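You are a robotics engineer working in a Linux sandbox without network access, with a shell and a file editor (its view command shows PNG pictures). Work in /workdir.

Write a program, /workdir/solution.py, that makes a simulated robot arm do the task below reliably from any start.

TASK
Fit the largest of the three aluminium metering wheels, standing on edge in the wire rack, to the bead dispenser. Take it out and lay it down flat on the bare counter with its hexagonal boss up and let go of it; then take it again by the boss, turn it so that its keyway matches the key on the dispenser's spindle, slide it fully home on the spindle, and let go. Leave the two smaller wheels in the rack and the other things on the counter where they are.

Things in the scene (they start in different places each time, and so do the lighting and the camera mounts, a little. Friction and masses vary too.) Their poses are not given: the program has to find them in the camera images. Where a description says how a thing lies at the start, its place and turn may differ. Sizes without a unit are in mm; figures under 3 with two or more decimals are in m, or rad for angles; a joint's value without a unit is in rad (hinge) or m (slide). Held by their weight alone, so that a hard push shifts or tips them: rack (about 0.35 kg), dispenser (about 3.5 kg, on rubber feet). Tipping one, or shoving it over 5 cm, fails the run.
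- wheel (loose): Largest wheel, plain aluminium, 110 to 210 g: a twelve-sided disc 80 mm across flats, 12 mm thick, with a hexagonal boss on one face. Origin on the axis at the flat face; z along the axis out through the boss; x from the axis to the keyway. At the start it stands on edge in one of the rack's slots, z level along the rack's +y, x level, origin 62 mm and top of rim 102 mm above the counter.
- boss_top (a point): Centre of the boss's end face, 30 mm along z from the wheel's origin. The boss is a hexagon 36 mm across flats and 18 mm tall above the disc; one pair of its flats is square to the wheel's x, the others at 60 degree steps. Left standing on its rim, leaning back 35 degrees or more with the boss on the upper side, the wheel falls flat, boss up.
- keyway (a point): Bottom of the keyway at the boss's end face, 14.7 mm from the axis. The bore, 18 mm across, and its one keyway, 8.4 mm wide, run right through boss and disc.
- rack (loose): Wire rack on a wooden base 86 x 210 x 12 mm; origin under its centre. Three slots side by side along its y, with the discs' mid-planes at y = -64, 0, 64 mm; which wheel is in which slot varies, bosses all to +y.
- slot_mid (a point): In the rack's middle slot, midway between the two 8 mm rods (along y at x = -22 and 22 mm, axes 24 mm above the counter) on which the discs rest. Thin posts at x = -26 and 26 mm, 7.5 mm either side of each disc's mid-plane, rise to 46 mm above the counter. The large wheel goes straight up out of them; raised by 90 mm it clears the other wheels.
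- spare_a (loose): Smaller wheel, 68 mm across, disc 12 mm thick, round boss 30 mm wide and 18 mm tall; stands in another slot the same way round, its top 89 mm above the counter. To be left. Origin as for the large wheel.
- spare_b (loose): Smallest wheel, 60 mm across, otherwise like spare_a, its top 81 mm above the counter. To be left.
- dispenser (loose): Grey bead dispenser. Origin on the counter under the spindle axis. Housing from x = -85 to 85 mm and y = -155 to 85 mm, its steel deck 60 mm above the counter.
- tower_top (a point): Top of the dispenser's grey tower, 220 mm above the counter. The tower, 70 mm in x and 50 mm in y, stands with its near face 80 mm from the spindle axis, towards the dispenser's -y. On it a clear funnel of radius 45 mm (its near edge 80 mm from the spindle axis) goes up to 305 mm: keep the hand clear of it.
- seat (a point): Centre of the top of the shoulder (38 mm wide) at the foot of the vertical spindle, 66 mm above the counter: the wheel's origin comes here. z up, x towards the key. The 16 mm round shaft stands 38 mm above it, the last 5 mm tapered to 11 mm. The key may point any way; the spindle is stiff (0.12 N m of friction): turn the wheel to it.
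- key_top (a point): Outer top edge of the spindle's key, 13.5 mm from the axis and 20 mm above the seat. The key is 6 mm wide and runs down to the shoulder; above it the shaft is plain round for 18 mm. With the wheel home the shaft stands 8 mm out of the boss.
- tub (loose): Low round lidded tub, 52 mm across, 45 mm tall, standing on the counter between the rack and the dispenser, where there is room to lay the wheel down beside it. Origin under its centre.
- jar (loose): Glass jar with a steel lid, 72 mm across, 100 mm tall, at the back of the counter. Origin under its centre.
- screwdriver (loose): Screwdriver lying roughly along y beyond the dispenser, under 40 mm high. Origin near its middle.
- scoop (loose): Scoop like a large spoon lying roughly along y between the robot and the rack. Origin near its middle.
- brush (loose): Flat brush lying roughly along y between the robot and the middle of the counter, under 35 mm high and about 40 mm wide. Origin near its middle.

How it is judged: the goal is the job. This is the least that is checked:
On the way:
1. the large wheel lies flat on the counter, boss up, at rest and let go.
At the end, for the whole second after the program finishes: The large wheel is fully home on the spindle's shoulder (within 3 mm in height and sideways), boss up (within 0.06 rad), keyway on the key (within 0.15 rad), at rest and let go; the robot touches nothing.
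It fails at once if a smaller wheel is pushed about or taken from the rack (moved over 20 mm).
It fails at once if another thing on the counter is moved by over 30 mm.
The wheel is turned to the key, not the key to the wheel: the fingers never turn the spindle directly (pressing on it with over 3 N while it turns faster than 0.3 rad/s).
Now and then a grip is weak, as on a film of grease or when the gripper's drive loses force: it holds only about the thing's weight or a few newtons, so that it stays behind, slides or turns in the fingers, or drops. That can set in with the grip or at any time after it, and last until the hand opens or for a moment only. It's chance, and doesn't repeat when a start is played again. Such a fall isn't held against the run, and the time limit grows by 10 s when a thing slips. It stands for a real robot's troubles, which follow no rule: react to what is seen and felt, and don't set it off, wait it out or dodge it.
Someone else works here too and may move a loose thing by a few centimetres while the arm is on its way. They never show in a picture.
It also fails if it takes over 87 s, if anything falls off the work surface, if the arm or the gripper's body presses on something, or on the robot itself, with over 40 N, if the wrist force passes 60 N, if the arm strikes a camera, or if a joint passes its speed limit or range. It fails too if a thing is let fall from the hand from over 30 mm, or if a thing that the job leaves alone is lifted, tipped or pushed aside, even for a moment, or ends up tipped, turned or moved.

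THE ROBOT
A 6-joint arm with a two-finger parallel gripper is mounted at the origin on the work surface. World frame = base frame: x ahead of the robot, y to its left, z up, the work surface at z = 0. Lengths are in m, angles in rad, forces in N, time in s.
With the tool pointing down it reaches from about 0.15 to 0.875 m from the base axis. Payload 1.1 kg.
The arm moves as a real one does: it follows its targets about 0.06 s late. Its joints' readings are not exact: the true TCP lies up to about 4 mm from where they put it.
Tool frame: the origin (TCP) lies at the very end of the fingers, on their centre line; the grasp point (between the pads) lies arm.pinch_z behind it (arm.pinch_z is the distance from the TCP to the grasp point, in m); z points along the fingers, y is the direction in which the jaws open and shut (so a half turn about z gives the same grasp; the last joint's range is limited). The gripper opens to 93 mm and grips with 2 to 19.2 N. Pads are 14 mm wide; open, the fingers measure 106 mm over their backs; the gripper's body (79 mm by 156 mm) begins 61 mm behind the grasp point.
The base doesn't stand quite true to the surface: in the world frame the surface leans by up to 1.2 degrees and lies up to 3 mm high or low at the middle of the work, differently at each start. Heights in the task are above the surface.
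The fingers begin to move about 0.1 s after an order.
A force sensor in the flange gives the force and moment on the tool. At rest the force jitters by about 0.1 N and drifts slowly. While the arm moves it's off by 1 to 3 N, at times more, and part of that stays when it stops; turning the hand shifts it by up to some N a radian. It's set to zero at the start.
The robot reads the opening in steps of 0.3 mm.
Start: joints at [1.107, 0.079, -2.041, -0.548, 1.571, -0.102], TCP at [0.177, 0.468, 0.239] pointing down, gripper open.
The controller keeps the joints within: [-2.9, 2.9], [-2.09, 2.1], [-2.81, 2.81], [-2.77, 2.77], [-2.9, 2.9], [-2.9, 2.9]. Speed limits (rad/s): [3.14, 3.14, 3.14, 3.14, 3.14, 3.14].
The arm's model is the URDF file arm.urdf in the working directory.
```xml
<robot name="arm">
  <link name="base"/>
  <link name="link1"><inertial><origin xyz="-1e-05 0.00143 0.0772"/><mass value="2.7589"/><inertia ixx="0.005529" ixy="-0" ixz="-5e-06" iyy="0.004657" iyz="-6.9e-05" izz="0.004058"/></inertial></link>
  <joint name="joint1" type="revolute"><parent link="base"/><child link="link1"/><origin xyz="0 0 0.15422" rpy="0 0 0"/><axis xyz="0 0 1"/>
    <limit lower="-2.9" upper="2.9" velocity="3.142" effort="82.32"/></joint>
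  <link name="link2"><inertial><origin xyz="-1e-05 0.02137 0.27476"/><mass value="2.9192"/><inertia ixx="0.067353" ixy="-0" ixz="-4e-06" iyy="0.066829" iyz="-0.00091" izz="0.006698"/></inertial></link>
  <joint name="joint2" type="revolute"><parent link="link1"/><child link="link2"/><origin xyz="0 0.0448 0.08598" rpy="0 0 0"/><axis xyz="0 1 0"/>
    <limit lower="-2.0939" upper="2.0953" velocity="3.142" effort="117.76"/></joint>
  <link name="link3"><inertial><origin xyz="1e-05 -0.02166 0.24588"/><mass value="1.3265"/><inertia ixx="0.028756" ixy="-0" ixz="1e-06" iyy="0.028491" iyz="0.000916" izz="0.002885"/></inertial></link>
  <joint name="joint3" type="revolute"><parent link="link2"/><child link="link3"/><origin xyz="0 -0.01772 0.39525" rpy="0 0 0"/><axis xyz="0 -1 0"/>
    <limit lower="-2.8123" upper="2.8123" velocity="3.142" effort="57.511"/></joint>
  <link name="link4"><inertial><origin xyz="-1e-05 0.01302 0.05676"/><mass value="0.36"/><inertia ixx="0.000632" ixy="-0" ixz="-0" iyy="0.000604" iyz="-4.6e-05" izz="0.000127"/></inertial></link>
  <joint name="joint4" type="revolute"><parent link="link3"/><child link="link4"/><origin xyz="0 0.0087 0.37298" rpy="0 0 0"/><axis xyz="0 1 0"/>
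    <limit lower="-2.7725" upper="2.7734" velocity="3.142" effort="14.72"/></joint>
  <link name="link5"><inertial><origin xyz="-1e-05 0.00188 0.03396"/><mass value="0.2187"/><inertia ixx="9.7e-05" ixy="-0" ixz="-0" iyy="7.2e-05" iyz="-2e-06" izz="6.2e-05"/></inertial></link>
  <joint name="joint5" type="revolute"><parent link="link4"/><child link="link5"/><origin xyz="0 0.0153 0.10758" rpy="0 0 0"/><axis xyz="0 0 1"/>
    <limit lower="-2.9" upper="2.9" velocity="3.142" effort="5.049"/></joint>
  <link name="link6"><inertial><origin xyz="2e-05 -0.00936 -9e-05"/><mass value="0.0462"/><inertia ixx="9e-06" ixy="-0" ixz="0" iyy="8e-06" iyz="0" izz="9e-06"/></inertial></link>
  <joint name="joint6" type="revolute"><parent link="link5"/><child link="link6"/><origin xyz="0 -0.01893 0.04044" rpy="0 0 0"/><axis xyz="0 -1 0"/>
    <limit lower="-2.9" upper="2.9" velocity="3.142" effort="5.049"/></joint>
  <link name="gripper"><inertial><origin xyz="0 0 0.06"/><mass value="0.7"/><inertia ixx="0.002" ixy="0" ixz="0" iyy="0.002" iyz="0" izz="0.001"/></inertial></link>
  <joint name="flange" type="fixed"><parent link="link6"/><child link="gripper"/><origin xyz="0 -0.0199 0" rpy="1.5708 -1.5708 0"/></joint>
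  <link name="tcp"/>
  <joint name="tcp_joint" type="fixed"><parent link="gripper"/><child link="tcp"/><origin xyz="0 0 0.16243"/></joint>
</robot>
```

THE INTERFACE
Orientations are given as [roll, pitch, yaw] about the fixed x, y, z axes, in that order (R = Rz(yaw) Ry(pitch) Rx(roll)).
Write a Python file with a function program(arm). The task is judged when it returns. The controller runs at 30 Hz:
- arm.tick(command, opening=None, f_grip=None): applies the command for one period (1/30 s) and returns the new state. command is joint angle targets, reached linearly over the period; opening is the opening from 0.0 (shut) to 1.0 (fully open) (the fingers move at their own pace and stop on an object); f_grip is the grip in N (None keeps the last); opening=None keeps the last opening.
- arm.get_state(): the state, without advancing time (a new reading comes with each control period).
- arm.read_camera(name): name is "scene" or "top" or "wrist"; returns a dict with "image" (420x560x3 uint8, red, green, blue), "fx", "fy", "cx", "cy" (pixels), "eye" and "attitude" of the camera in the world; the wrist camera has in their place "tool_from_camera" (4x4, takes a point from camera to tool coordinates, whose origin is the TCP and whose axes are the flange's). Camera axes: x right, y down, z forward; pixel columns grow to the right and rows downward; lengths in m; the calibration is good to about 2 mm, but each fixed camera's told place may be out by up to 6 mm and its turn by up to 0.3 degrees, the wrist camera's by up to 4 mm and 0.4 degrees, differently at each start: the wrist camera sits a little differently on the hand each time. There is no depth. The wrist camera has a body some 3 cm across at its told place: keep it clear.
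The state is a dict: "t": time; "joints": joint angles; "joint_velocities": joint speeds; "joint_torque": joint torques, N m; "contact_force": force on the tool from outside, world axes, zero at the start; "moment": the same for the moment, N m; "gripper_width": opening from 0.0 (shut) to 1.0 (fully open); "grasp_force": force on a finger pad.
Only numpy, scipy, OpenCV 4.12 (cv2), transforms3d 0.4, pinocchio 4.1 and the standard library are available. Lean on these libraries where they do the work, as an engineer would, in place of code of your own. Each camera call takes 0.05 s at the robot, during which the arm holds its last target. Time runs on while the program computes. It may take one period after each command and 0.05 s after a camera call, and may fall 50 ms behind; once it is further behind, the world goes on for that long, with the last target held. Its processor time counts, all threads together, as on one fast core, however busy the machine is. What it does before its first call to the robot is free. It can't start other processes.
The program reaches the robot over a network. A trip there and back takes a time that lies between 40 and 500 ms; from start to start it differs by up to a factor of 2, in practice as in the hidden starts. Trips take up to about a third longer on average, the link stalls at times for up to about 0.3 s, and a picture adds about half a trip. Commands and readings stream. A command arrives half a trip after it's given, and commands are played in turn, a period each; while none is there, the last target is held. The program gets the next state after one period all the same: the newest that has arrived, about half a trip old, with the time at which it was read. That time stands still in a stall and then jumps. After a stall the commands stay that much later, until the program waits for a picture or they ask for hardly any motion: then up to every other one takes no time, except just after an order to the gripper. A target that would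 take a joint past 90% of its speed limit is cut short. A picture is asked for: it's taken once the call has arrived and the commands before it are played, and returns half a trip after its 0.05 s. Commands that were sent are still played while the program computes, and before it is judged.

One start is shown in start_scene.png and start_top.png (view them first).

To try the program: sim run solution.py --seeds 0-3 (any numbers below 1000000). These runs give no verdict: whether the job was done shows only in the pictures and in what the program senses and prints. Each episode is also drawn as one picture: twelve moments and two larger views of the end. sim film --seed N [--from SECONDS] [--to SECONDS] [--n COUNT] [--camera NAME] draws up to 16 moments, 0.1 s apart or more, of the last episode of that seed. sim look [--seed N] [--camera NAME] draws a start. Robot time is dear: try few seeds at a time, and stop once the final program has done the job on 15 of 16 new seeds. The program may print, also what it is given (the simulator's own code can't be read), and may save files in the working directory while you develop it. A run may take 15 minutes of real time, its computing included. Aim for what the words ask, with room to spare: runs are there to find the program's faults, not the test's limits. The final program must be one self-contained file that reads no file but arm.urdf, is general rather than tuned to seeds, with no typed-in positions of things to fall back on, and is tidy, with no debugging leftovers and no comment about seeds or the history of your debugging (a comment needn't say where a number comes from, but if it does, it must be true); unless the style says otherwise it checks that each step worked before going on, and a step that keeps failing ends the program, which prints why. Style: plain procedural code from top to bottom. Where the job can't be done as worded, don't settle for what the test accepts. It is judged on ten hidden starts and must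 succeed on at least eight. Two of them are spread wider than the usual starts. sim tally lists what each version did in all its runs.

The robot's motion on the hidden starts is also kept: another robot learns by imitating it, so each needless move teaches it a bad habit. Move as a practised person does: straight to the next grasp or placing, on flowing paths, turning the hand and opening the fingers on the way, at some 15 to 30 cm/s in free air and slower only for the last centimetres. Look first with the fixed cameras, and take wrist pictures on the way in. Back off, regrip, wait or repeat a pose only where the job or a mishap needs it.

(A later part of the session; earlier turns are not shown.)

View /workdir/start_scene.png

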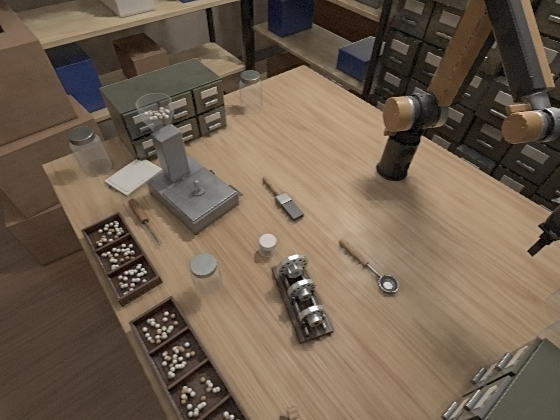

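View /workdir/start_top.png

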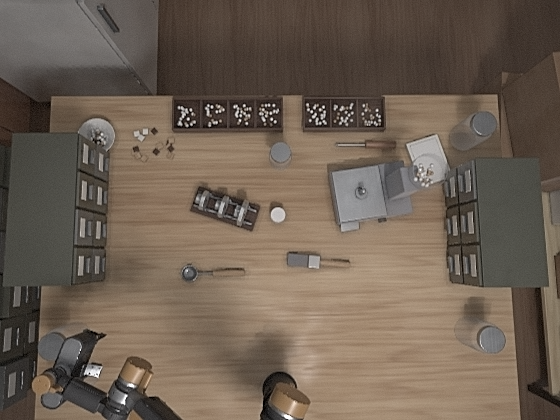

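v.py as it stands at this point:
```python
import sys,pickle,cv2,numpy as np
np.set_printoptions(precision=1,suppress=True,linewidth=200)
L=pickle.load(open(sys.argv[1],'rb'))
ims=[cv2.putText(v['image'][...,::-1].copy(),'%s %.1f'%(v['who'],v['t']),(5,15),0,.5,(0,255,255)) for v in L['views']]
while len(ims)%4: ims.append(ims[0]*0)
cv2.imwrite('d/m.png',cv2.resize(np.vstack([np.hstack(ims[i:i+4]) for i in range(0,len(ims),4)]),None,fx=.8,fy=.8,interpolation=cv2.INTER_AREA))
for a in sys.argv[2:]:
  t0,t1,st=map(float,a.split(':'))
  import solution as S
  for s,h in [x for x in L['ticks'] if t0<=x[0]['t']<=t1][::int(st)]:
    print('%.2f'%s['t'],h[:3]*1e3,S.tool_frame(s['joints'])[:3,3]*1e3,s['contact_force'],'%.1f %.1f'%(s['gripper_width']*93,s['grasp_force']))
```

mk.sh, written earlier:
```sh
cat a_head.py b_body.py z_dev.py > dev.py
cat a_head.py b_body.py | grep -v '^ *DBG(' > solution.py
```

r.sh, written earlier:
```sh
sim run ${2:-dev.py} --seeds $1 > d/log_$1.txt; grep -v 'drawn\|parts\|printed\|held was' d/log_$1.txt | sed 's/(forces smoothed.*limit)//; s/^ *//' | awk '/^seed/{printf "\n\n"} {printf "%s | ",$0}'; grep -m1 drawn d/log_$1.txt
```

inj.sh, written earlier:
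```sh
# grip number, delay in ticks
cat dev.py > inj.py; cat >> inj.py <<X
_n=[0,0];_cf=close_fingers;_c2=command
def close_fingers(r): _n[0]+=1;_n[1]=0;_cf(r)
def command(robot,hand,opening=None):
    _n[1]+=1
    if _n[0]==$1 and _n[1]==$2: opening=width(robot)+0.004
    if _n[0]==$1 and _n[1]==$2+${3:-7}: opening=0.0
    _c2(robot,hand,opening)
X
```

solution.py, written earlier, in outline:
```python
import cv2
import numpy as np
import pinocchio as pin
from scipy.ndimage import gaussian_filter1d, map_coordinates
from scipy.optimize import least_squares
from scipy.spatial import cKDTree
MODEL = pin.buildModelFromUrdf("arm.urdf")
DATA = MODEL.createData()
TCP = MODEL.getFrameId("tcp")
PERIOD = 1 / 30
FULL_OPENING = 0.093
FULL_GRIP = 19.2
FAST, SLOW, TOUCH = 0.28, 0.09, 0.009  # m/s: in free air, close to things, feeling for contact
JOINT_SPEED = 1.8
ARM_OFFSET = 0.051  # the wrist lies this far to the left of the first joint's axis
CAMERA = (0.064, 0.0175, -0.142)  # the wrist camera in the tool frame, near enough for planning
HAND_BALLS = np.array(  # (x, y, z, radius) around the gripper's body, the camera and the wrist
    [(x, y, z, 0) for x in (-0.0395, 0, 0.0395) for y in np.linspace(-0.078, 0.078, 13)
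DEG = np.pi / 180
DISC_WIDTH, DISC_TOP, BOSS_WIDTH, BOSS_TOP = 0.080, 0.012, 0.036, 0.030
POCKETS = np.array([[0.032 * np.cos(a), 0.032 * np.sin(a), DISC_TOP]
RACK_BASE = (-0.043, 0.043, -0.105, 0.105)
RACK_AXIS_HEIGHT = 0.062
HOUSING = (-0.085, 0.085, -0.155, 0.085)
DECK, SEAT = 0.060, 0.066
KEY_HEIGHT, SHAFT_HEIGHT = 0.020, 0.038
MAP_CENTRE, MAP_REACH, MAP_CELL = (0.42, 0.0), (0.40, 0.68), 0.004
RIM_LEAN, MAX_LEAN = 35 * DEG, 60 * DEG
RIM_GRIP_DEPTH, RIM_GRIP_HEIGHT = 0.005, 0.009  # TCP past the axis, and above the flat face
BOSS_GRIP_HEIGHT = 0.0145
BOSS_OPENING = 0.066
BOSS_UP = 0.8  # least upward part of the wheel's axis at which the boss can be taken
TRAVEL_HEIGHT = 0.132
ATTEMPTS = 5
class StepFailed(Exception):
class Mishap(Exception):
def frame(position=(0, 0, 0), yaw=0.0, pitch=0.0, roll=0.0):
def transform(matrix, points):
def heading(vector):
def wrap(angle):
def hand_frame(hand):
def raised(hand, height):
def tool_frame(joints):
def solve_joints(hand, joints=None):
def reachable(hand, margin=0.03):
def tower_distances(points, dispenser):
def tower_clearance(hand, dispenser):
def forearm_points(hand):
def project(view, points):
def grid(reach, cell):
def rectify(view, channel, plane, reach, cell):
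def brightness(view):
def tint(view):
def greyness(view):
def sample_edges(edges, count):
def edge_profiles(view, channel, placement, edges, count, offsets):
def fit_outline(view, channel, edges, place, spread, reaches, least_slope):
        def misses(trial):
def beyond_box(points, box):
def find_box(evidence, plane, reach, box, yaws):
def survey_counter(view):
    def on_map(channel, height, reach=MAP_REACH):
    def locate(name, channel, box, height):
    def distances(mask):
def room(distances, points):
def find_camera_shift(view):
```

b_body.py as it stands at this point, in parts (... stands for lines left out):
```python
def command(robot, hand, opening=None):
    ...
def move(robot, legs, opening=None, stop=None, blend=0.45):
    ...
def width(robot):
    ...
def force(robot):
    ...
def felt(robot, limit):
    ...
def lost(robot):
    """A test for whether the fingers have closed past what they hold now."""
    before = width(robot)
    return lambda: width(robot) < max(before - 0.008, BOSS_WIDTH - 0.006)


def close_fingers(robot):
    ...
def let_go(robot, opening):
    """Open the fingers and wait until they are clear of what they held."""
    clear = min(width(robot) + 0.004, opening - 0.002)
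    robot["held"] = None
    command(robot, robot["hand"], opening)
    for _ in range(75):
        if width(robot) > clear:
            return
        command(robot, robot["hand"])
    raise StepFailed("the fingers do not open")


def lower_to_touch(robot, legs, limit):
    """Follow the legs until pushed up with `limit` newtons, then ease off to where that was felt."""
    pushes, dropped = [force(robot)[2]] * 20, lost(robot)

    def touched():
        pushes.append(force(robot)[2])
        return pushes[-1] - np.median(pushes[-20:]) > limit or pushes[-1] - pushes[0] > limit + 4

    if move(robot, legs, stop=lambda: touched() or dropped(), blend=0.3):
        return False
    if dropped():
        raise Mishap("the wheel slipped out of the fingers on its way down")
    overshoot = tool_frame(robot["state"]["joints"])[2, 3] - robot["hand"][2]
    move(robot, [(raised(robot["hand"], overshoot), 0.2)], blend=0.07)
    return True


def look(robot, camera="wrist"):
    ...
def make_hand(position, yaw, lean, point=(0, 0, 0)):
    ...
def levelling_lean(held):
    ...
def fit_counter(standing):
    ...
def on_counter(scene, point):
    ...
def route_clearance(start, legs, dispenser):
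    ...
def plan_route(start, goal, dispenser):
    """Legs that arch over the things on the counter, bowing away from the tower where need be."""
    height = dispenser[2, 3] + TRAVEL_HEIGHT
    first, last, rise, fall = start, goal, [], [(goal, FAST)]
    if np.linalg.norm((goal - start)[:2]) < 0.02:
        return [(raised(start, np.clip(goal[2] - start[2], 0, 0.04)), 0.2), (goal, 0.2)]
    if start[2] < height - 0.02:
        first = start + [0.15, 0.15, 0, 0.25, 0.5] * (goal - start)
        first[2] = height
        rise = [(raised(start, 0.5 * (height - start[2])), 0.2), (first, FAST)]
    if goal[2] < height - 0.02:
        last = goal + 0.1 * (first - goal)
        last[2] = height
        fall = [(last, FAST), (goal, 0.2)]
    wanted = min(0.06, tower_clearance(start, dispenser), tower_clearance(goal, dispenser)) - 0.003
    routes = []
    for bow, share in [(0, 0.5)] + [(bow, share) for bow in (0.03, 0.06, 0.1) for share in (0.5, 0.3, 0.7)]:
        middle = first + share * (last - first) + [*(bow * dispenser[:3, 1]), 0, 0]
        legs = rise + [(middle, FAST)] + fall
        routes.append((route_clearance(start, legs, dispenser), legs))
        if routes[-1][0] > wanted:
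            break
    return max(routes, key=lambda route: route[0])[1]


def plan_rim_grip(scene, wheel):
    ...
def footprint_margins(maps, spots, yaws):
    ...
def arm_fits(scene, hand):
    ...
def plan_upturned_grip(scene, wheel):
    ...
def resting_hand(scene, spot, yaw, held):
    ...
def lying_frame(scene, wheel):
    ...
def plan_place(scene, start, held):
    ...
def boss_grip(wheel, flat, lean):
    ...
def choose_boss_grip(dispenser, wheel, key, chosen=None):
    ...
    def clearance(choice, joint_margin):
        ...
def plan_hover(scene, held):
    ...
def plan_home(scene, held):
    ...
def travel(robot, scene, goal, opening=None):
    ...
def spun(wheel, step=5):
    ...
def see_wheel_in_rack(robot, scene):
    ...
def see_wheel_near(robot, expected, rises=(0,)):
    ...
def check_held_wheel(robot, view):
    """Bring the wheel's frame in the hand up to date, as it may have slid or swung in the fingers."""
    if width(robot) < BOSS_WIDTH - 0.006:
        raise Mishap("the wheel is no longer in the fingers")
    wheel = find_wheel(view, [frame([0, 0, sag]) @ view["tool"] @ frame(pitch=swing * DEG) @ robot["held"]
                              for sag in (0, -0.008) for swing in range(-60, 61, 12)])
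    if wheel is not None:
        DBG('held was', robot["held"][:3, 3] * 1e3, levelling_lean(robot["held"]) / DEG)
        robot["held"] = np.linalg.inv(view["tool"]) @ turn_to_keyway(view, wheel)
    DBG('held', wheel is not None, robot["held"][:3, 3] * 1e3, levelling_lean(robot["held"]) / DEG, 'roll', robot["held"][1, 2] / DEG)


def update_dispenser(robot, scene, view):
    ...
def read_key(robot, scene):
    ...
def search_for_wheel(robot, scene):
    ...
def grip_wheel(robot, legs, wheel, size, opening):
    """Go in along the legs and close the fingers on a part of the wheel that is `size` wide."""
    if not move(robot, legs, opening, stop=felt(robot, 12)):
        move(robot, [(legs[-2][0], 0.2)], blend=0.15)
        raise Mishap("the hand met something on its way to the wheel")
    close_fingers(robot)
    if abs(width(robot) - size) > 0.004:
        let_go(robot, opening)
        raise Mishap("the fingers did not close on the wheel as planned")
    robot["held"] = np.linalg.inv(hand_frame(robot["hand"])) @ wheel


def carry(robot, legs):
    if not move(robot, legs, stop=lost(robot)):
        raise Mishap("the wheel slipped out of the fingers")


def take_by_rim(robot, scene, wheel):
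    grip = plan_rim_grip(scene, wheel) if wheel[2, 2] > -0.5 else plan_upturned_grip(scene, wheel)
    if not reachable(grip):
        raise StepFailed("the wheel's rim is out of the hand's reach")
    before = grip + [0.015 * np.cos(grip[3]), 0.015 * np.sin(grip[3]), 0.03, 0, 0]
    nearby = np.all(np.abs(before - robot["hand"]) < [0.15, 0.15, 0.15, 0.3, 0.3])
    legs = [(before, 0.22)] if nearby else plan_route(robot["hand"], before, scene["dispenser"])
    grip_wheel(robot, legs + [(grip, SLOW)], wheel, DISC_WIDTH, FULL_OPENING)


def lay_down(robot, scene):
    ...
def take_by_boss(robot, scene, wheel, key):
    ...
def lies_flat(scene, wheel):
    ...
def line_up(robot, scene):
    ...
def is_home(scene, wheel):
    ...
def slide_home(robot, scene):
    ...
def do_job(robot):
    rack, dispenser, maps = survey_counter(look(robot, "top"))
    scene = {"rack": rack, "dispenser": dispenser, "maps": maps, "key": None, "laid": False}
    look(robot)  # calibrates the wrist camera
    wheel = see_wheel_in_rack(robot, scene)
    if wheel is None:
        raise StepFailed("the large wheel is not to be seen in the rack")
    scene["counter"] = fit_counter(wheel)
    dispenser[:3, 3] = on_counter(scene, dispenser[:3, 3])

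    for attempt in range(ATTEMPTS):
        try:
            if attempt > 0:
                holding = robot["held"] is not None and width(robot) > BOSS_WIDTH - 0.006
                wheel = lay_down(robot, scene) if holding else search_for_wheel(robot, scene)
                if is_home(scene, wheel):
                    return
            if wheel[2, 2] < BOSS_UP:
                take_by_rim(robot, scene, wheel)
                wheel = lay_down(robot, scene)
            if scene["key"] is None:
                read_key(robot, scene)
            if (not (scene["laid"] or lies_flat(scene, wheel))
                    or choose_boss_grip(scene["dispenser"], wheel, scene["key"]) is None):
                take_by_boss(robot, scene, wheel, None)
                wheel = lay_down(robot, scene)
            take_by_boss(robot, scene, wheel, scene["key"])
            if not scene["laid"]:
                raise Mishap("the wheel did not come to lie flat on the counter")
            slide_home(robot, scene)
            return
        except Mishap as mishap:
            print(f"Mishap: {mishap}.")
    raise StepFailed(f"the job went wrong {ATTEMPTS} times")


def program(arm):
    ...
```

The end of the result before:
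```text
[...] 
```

```bash
cd /workdir; python3 - <<'E'
def sub(s,a,b):
    assert a in s,a
    return s.replace(a,b)
s=open('b_body.py').read()
s=sub(s,'''    if dropped():
''','''    if dropped():
        robot["held"] = None
''')
s=sub(s,'''stop=lost(robot)):
''','''stop=lost(robot)):
        robot["held"] = None
''')
s=sub(s,'''        raise Mishap("the wheel is no longer''','''        robot["held"] = None
        raise Mishap("the wheel is no longer''')
s=sub(s,'''                holding = robot["held"] is not None and width(robot) > BOSS_WIDTH - 0.006
                wheel = lay_down(robot, scene) if holding else search_for_wheel(robot, scene)''','''                wheel = search_for_wheel(robot, scene) if robot["held"] is None else lay_down(robot, scene)''')
s=sub(s,'''            if (not (scene["laid"] or lies_flat(scene, wheel))
                    or choose_boss_grip(scene["dispenser"], wheel, scene["key"]) is None):
                take_by_boss(robot, scene, wheel, None)''','''            if choose_boss_grip(scene["dispenser"], wheel, scene["key"]) is None:
                take_by_boss(robot, scene, wheel, None)  # no one grip reaches: lay it down turned first''')
s=sub(s,"before - 0.008, BOSS","before - 0.006, BOSS")
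open('b_body.py','w').write(s)
E
sh mk.sh; python3 mock.py flat2 5 8 | grep -c Done
sh inj.sh 2 48; sh r.sh 28-29 inj.py;  sh inj.sh 1 38; sh r.sh 30 inj.py
cat dev.py > inj.py; cat >> inj.py <<'E'
_ld=lay_down;_k=[0]
def lay_down(robot,scene):
    if _k:
        _k.pop();up=raised(robot['hand'],.1);h=np.array([.57,.16,on_counter(scene,[.57,.16])[2]+.039,1.9,58*DEG])
        move(robot,[(up,.2),(raised(h,.12),.25),(h,.1)]);let_go(robot,.093);move(robot,[(raised(h,.1),.1)]);raise Mishap('injected')
    return _ld(robot,scene)
E
sh r.sh 34 inj.py
```

```text
6


seed 28: ran (27.76 s, 0.35 s of it while the program computed) | peaks : {'wrist_N': 14.71, 'joint_speed': 0.57} | 0.0 pads [40 40 40 40] | 2.0 rim 0.174 35 [471.9 372.   64.1] | 3.8 place [627.3  34.2  10.4] [122.7 -54.8] | 6.5 held True [-10.7  -0.    0.8] -55.2 roll 0.0236 | 8.0 laid 2.3 | 10.4 housing [19 40 40 40] [-0.4 -0.2  1.5] | 10.4 disp [  3.7 -13.5   1.5] | 10.4 key 263 lead 2.49 | 12.7 boss [210.   0.] [  1.7   0.4 -60.4] [-0.2  0.2] True | Mishap: the wheel slipped out of the fingers. | 17.2 search (0, 0) (array([618.5, -48.4,   2.1]), array([-0.,  0.,  1.])) | 17.2 keyway 4 [4.4 6.2] | 18.5 boss [210.   0.] [ -0.5   0.  -58.8] [0.  0.3] True | 22.4 held True [-1.1 -0.4 14.5] -1.54 roll 0.846 | 22.4 housing [30 39 35 34] [-0.1 -0.   0.6] | 22.4 disp [ 0.2 -0.   0.6] | 25.1 short 1.48 | 26.1 FINAL (array([0.1, 0.2, 0.6]), array([0.]), array([-0.5,  0.2])) | Done: the wheel is home on the spindle. | d/r_402077.pkl | 

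seed 29: ran (33.62 s, 0.39 s of it while the program computed) | peaks : {'wrist_N': 23.87, 'joint_speed': 0.58} | 0.0 pads [40 40 40 40] | 2.3 rim 1 35 [462.2 216.2  57.1] | 4.1 place [ 258.  -191.    12.1] [ 52.6 -55.9] | 7.1 held True [-10.8  -0.1   0.8] -56.4 roll -0.0335 | 8.7 laid 1.43 | 11.0 housing [23 39 40  0] [-0.3 -0.2  1.4] | 11.0 disp [ 0.1 -7.6  1.4] | 11.0 key 358 lead 4.77 | 13.0 boss [90.  0.] [  0.2  -1.2 -60.4] [0.  0.7] True | Mishap: the wheel slipped out of the fingers. | 17.5 search (0, 0) (array([ 440.3, -188.5,   66. ]), array([-0.1,  0. ,  1. ])) | 18.4 boss [90.  0.] [  0.6  -0.8 -58.7] [-0.   0.3] True | 20.8 held False [-0.   2.  14.4] 1.75e-15 roll -5.45 | 20.8 housing [ 0 40 39 36] [ 0.6 -0.1 -1. ] | 20.8 disp [26.1 -9.  -1. ] | Mishap: the wheel has turned too far in the fingers. | 20.8 place [ 268.  -254.5   19.9] [76.6  0. ] | 22.9 held False [-0.   2.  14.4] 1.75e-15 roll -5.45 | 23.9 laid 11.1 | 24.9 boss [90.  0.] [ -3.2   3.8 -72.1] [1.  0.9] True | 28.4 held True [-0.3 -0.2 13.7] -0.303 roll 0.0795 | 28.4 housing [ 9 40 40 40] [ 0.1 -0.   0.2] | 28.4 disp [-0.4 -0.2  0.2] | 31.0 short 1.8 | 32.0 FINAL (array([0.3, 0.1, 1.4]), array([0.2]), array([-0. ,  0.9])) | Done: the wheel is home on the spindle. | d/r_419629.pkl | 2 run | seed 28 drawn, picture: /workdir/pics/film_50_28.png


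seed 30: ran (18.84 s, 0.23 s of it while the program computed) | peaks : {'wrist_N': 15.5, 'joint_speed': 0.54} | 0.0 pads [40 40 40 39] | 1.9 rim 1 35 [470.2 338.5  55.2] | 3.6 place [612.2  49.1   7.4] [124.2 -55.7] | Mishap: the wheel slipped out of the fingers. | 6.3 search (0, 0) (array([597.8,  83.6,  -4. ]), array([-0.,  0.,  1.])) | 6.3 keyway 1 [4.5 7.4] | 8.1 housing [24 40 40 40] [ 0.2  0.1 -0.6] | 8.1 disp [ 5.2 -0.6 -0.6] | 8.1 key 33 lead 3.28 | 10.0 boss [30.  0.] [  1.9   1.2 -57.7] [-0.1 -0.5] True | 13.4 held True [-0.8 -0.  14.5] -1.18 roll -0.184 | 13.4 housing [ 3 40 40 39] [ 0. -0. -0.] | 13.4 disp [-1.3  0.1 -0. ] | 16.3 short 0.574 | 17.3 FINAL (array([ 0.3, -0.1, -0.3]), array([0.3]), array([-0.4,  0.5])) | Done: the wheel is home on the spindle. | d/r_379800.pkl | 1 run | seed 30 drawn, picture: /workdir/pics/film_51_30.png


seed 34: ran (33.14 s, 0.27 s of it while the program computed) | peaks : {'wrist_N': 13.1, 'joint_speed': 0.59} | 0.0 pads [40 40 40 40] | 2.0 rim 1 35 [519.2 299.   59.8] | Mishap: injected. | 10.1 upturned [37 38 40 39 38 38 37 39 38 39 39 37] [2.4 0.5 1.8] | 10.1 search (0, 0) (array([552.4, 204.5,  28.3]), array([-0., -0., -1.])) | 10.1 keyway 1 [3.4 3.4] | 13.3 place [ 621.7 -160.5   35.5] [-128.4  -67. ] | 16.0 held False [ -9.5   0.  -10.5] -120 roll 2.5e-15 | 18.4 laid -4.06 | 21.1 housing [23 40 40 40] [ 1.4  0.6 -3.9] | 21.1 disp [ 0.3 -2.6 -3.9] | 21.1 key 296 lead 2.55 | 22.7 keyway 11 [4.3 6.8] | 22.7 boss [330. -10.] [ -3.   -1.3 -59. ] [-44.2  -1.1] True | 23.8 boss [330. -10.] [ -0.4   0.3 -60.4] [-0.3  0.2] True | 26.6 held True [-3.7  0.1 13. ] -10.9 roll -0.36 | 26.6 housing [ 2 27 21 40] [ 0.1  0.  -0.1] | 26.6 disp [-0.   0.4 -0.1] | 30.4 short 0.62 | 31.5 FINAL (array([-0.2, -0.3,  0. ]), array([0.2]), array([-0.2, -0. ])) | Done: the wheel is home on the spindle. | d/r_401549.pkl | 1 run | seed 34 drawn, picture: /workdir/pics/film_52_34.png
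```

```bash
cd /workdir; python3 v.py d/r_419629.pkl 18.6:20.8:3
```

View /workdir/d/m.png

```text
18.72 [ 438.5 -187.9  140.3] [ 438.8 -188.4  141.1] [-0.1  0.9 -0. ] 66.1 0.0
18.82 [ 438.6 -187.9  138.7] [ 438.8 -188.4  141.1] [-0.2  0.7  0.1] 66.1 0.0
18.92 [ 438.7 -188.1  131.3] [ 438.9 -188.3  140.9] [-0.3  0.5  1. ] 66.1 0.0
19.02 [ 438.9 -188.4  118.1] [ 439.2 -188.4  138.2] [-0.7  1.9  0.8] 66.1 0.0
19.12 [ 439.1 -188.6  104.3] [ 439.4 -188.6  129.1] [-0.   1.6  1.3] 66.1 0.0
19.22 [ 439.1 -188.7   93.7] [ 439.1 -188.5  115.3] [-0.3  0.2  0.7] 66.1 0.0
19.32 [ 439.1 -188.7   86.5] [ 439.  -188.6  101.7] [-0.1  0.4 -0.8] 66.1 0.0
19.42 [ 439.1 -188.7   82.7] [ 438.7 -188.5   91.2] [ 0.2  1.3 -0.1] 66.1 0.0
19.52 [ 439.1 -188.7   81.7] [ 438.8 -188.6   84.8] [-0.8  0.5  0.4] 66.1 0.0
19.62 [ 439.1 -188.7   81.7] [ 439.3 -188.7   82.3] [-1.9  1.3  4. ] 66.1 2.0
19.72 [ 439.1 -188.7   81.7] [ 439.6 -188.9   82.3] [-1.6  0.9  3.2] 66.1 1.8
19.82 [ 439.1 -188.7   81.7] [ 439.6 -188.9   82.3] [-0.5  0.5  2.6] 65.5 1.5
19.92 [ 439.1 -188.7   81.7] [ 439.2 -188.9   82. ] [-2.   0.3  2.2] 45.6 1.4
20.01 [ 439.1 -188.7   81.9] [ 439.1 -188.7   81.9] [-0.1 -0.1  2.3] 36.4 19.0
20.12 [ 439.1 -188.7   85. ] [ 439.1 -188.7   81.9] [-0.1  0.1  2.3] 36.4 19.0
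20.22 [ 439.7 -188.9   95.6] [ 439.  -188.7   81.8] [0.7 0.1 3.4] 36.4 19.0
20.32 [ 443.6 -190.6  113. ] [ 437.1 -187.7   82.6] [-1.3  0.2 -3.4] 36.4 18.9
20.42 [ 454.9 -195.4  128.8] [ 436.8 -187.2   92. ] [-0.8  0.3 -2.7] 36.4 18.9
20.52 [ 470.2 -202.   136.8] [ 441.7 -188.9  110.1] [-3.9  0.7 -0.4] 36.4 18.7
20.62 [ 480.9 -206.6  138.7] [ 447.7 -190.5  121.8] [-22.3  13.2   0.6] 35.9 19.4
20.72 [ 484.1 -207.9  138.9] [ 461.6 -197.   129.7] [-17.    7.1  -0.5] 36.4 19.8
```

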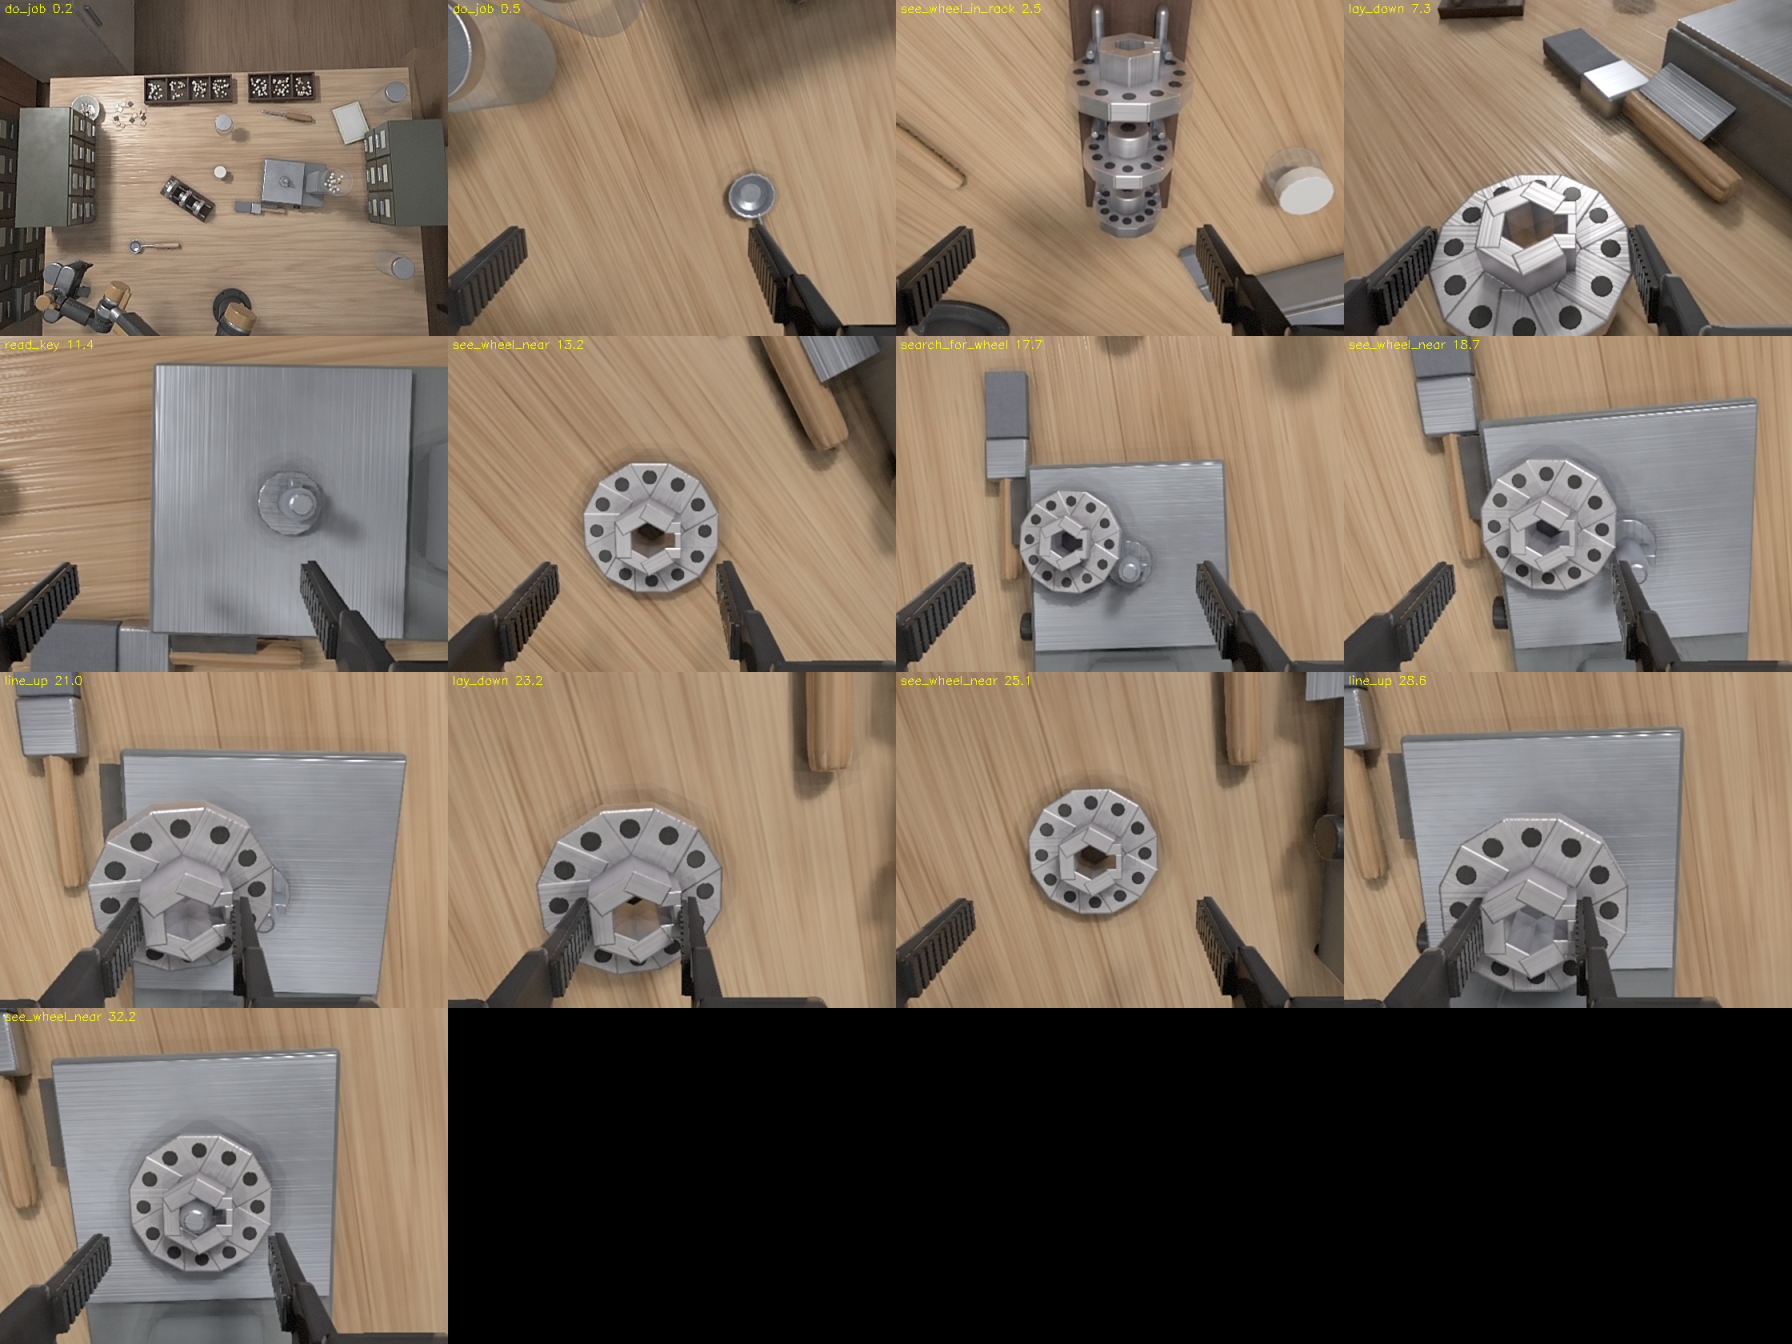

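```bash
cd /workdir; python3 - <<'E'
def sub(s,a,b):
    assert a in s,a
    return s.replace(a,b)
s=open('b_body.py').read()
a=s.index("def felt");b=s.index("def lost")
s=s[:a]+'''def bumped(robot):
    """A test for a jump in the force on the hand, over and above the sensor's slow wander."""
    forces = [force(robot)]

    def test():
        forces.append(force(robot))
        return np.linalg.norm(forces[-1] - np.median(forces[-15:], axis=0)) > 11

    return test


'''+s[b:]
s=sub(s,"felt(robot, 12)","bumped(robot)")
a=s.index("def carry");b=s.index("def take_by_rim")
s=s[:a]+'''def carry(robot, legs):
    dropped, struck = lost(robot), bumped(robot)
    if move(robot, legs, stop=lambda: dropped() or struck()):
        return
    if dropped():
        robot["held"] = None
        raise Mishap("the wheel slipped out of the fingers")
    raise Mishap("the hand met something while carrying the wheel")


'''+s[b:]
s=sub(s,'''    if np.linalg.norm((goal - start)[:2]) < 0.02:
        return [(raised(start, np.clip(goal[2] - start[2], 0, 0.04)), 0.2), (goal, 0.2)]
    if start[2] < height - 0.02:
''','''    if start[2] < height - 0.01 and np.linalg.norm(start[:2] - dispenser[:2, 3]) < 0.11:
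        first = raised(start, height + 0.005 - start[2])  # straight up, past the spindle's tip
        rise = [(first, SLOW)]
    elif np.linalg.norm((goal - start)[:2]) < 0.02:
        return [(raised(start, np.clip(goal[2] - start[2], 0, 0.04)), 0.2), (goal, 0.2)]
    elif start[2] < height - 0.02:
''')
s=sub(s,"start[2] < height - 0.01 and","start[2] < height - 0.02 and")
s=sub(s,'''    wheel = find_wheel(view, [frame([0, 0, sag]) @ view["tool"] @ frame(pitch=swing * DEG) @ robot["held"]
                              for sag in (0, -0.008) for swing in range(-60, 61, 12)])
''','''    guesses = [frame([0, 0, sag]) @ view["tool"] @ frame(pitch=swing * DEG) @ robot["held"]
               for sag in (0, -0.008) for swing in range(-60, 61, 12)]
    wheel = find_wheel(view, guesses)
    if wheel is None:
        wheel = find_wheel(view, [turned for guess in guesses for turned in spun(guess)])
''')
open('b_body.py','w').write(s)
E
sh mk.sh; python3 - <<'E'
from solution import *
import pickle,glob
V=pickle.load(open('d/r_419629.pkl','rb'))['views']
for i in (8,9):
    v=V[i];v['image']=np.float32(v['image']);r={'held':frame([0,0.002,.0145],yaw=np.pi/2,roll=np.pi),'state':{'gripper_width':.4}};check_held_wheel(r,v);print(len(find_dark_spots(v)),r['held'].round(3))
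m=[]
for f in glob.glob('d/r_*'):
    T=pickle.load(open(f,'rb'))['ticks'];F=np.array([s['contact_force'] for s,h in T]);H=np.array([h for s,h in T])
    m.append(round(max([np.linalg.norm(F[i]-np.median(F[i-14:i+1],0)) for i in range(15,len(T)) if np.linalg.norm(H[i]-H[i-1])>.003 and T[i][0]['grasp_force']>5],default=0),1))
print(np.sort(m))
E
python3 mock.py ok 7 10 | grep -c Done
sh inj.sh 2 48; sh r.sh 29 inj.py; sed 's/< space:/< 0:/' dev.py > inj.py; sh r.sh 36 inj.py
```

```text
7 [[ 0.044  0.991 -0.127  0.005]
 [ 0.983 -0.021  0.181 -0.005]
 [ 0.177 -0.133 -0.975  0.019]
 [ 0.     0.     0.     1.   ]]
7 [[ 0.032  0.996 -0.079  0.004]
 [ 0.984 -0.018  0.177 -0.004]
 [ 0.175 -0.084 -0.981  0.019]
 [ 0.     0.     0.     1.   ]]
[ 3.6  3.6  3.8  4.1  4.1  4.2  4.2  4.3  4.3  4.4  4.4  4.4  4.5  4.6
  4.6  4.7  4.7  4.8  4.8  4.8  4.9  4.9  4.9  4.9  5.1  5.1  5.1  5.2
  5.2  5.2  6.1  6.4  6.4  6.5  7.6 25.2 28.8]
8


seed 29: ran (34.49 s, 0.26 s of it while the program computed) | peaks : {'wrist_N': 15.52, 'joint_speed': 0.58} | 0.0 pads [40 40 40 40] | 2.3 rim 1 35 [462.2 216.1  57.1] | 4.1 place [ 258.  -191.    12.9] [ 52.6 -56. ] | 7.0 held True [-10.8  -0.1   0.9] -56.4 roll 0.0233 | 8.7 laid 0.567 | 11.0 housing [21 39 40  0] [-0.1 -0.1  0.5] | 11.0 disp [ 0.1 -7.6  0.5] | 11.0 key 358 lead 4.86 | 12.9 boss [90.  0.] [  0.3  -1.3 -60.3] [0.  0.7] True | Mishap: the wheel slipped out of the fingers. | 17.4 search (0, 0) (array([ 439. , -190.4,   66. ]), array([-0.1,  0. ,  1. ])) | 18.4 boss [90.  0.] [  0.5  -0.9 -58.7] [-0.   0.3] True | 21.3 held True [ 1.7  1.9 14.6] -0.173 roll -5.35 | 21.3 housing [21 39 40  0] [ 0.  -0.  -0.1] | 21.3 disp [ 0.1  0.1 -0.1] | Mishap: the wheel has turned too far in the fingers. | 21.3 place [ 267.8 -256.2   20.2] [76.6 -0.2] | 23.4 held True [ 1.7  1.8 14.5] -0.313 roll -5.3 | 24.8 laid 3.29 | 25.9 boss [90.  0.] [ -0.5   0.1 -64.1] [0.1 0.8] True | 29.2 held True [-0.3 -0.1 13.9] -0.221 roll -0.139 | 29.2 housing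 [14 39 40  0] [ 0.  -0.  -0.1] | 29.2 disp [ 0.2 -0.  -0.1] | 31.9 short 0.878 | 32.9 FINAL (array([ 0.2, -0.2,  0.4]), array([0.1]), array([0.1, 0.9])) | Done: the wheel is home on the spindle. | d/r_419629.pkl | 1 run | seed 29 drawn, picture: /workdir/pics/film_53_29.png


seed 36: ran (21.91 s, 0.28 s of it while the program computed) | peaks : {'wrist_N': 7.82, 'joint_speed': 0.58} | 0.0 pads [40 40 40 40] | 2.1 rim 0.186 20 [513.2 346.6  61.6] | 3.9 place [ 318.1 -354.3   18. ] [ 61.2 -60. ] | 7.8 held True [-10.8  -0.2  -1.4] -70.2 roll -0.0981 | 9.7 laid -0.272 | 11.6 housing [21 40 40 40] [-0.2 -0.3  1.2] | 11.6 disp [-1.6 -4.7  1.2] | 11.6 key 46 lead 3.35 | 13.3 boss [30.  0.] [  0.2   0.6 -58. ] [-0.4 -0.1] True | 16.6 held True [-0.6 -0.2 14.5] -1.04 roll 0.11 | 16.6 housing [10 40 40 40] [-0.2 -0.1  1.2] | 16.6 disp [-0.2 -0.3  1.2] | 19.4 short 0.0382 | 20.4 FINAL (array([-0. , -0.2, -0.6]), array([0.2]), array([ 0.7, -0. ])) | Done: the wheel is home on the spindle. | d/r_430334.pkl | 1 run | seed 36 drawn, picture: /workdir/pics/film_54_36.png
```

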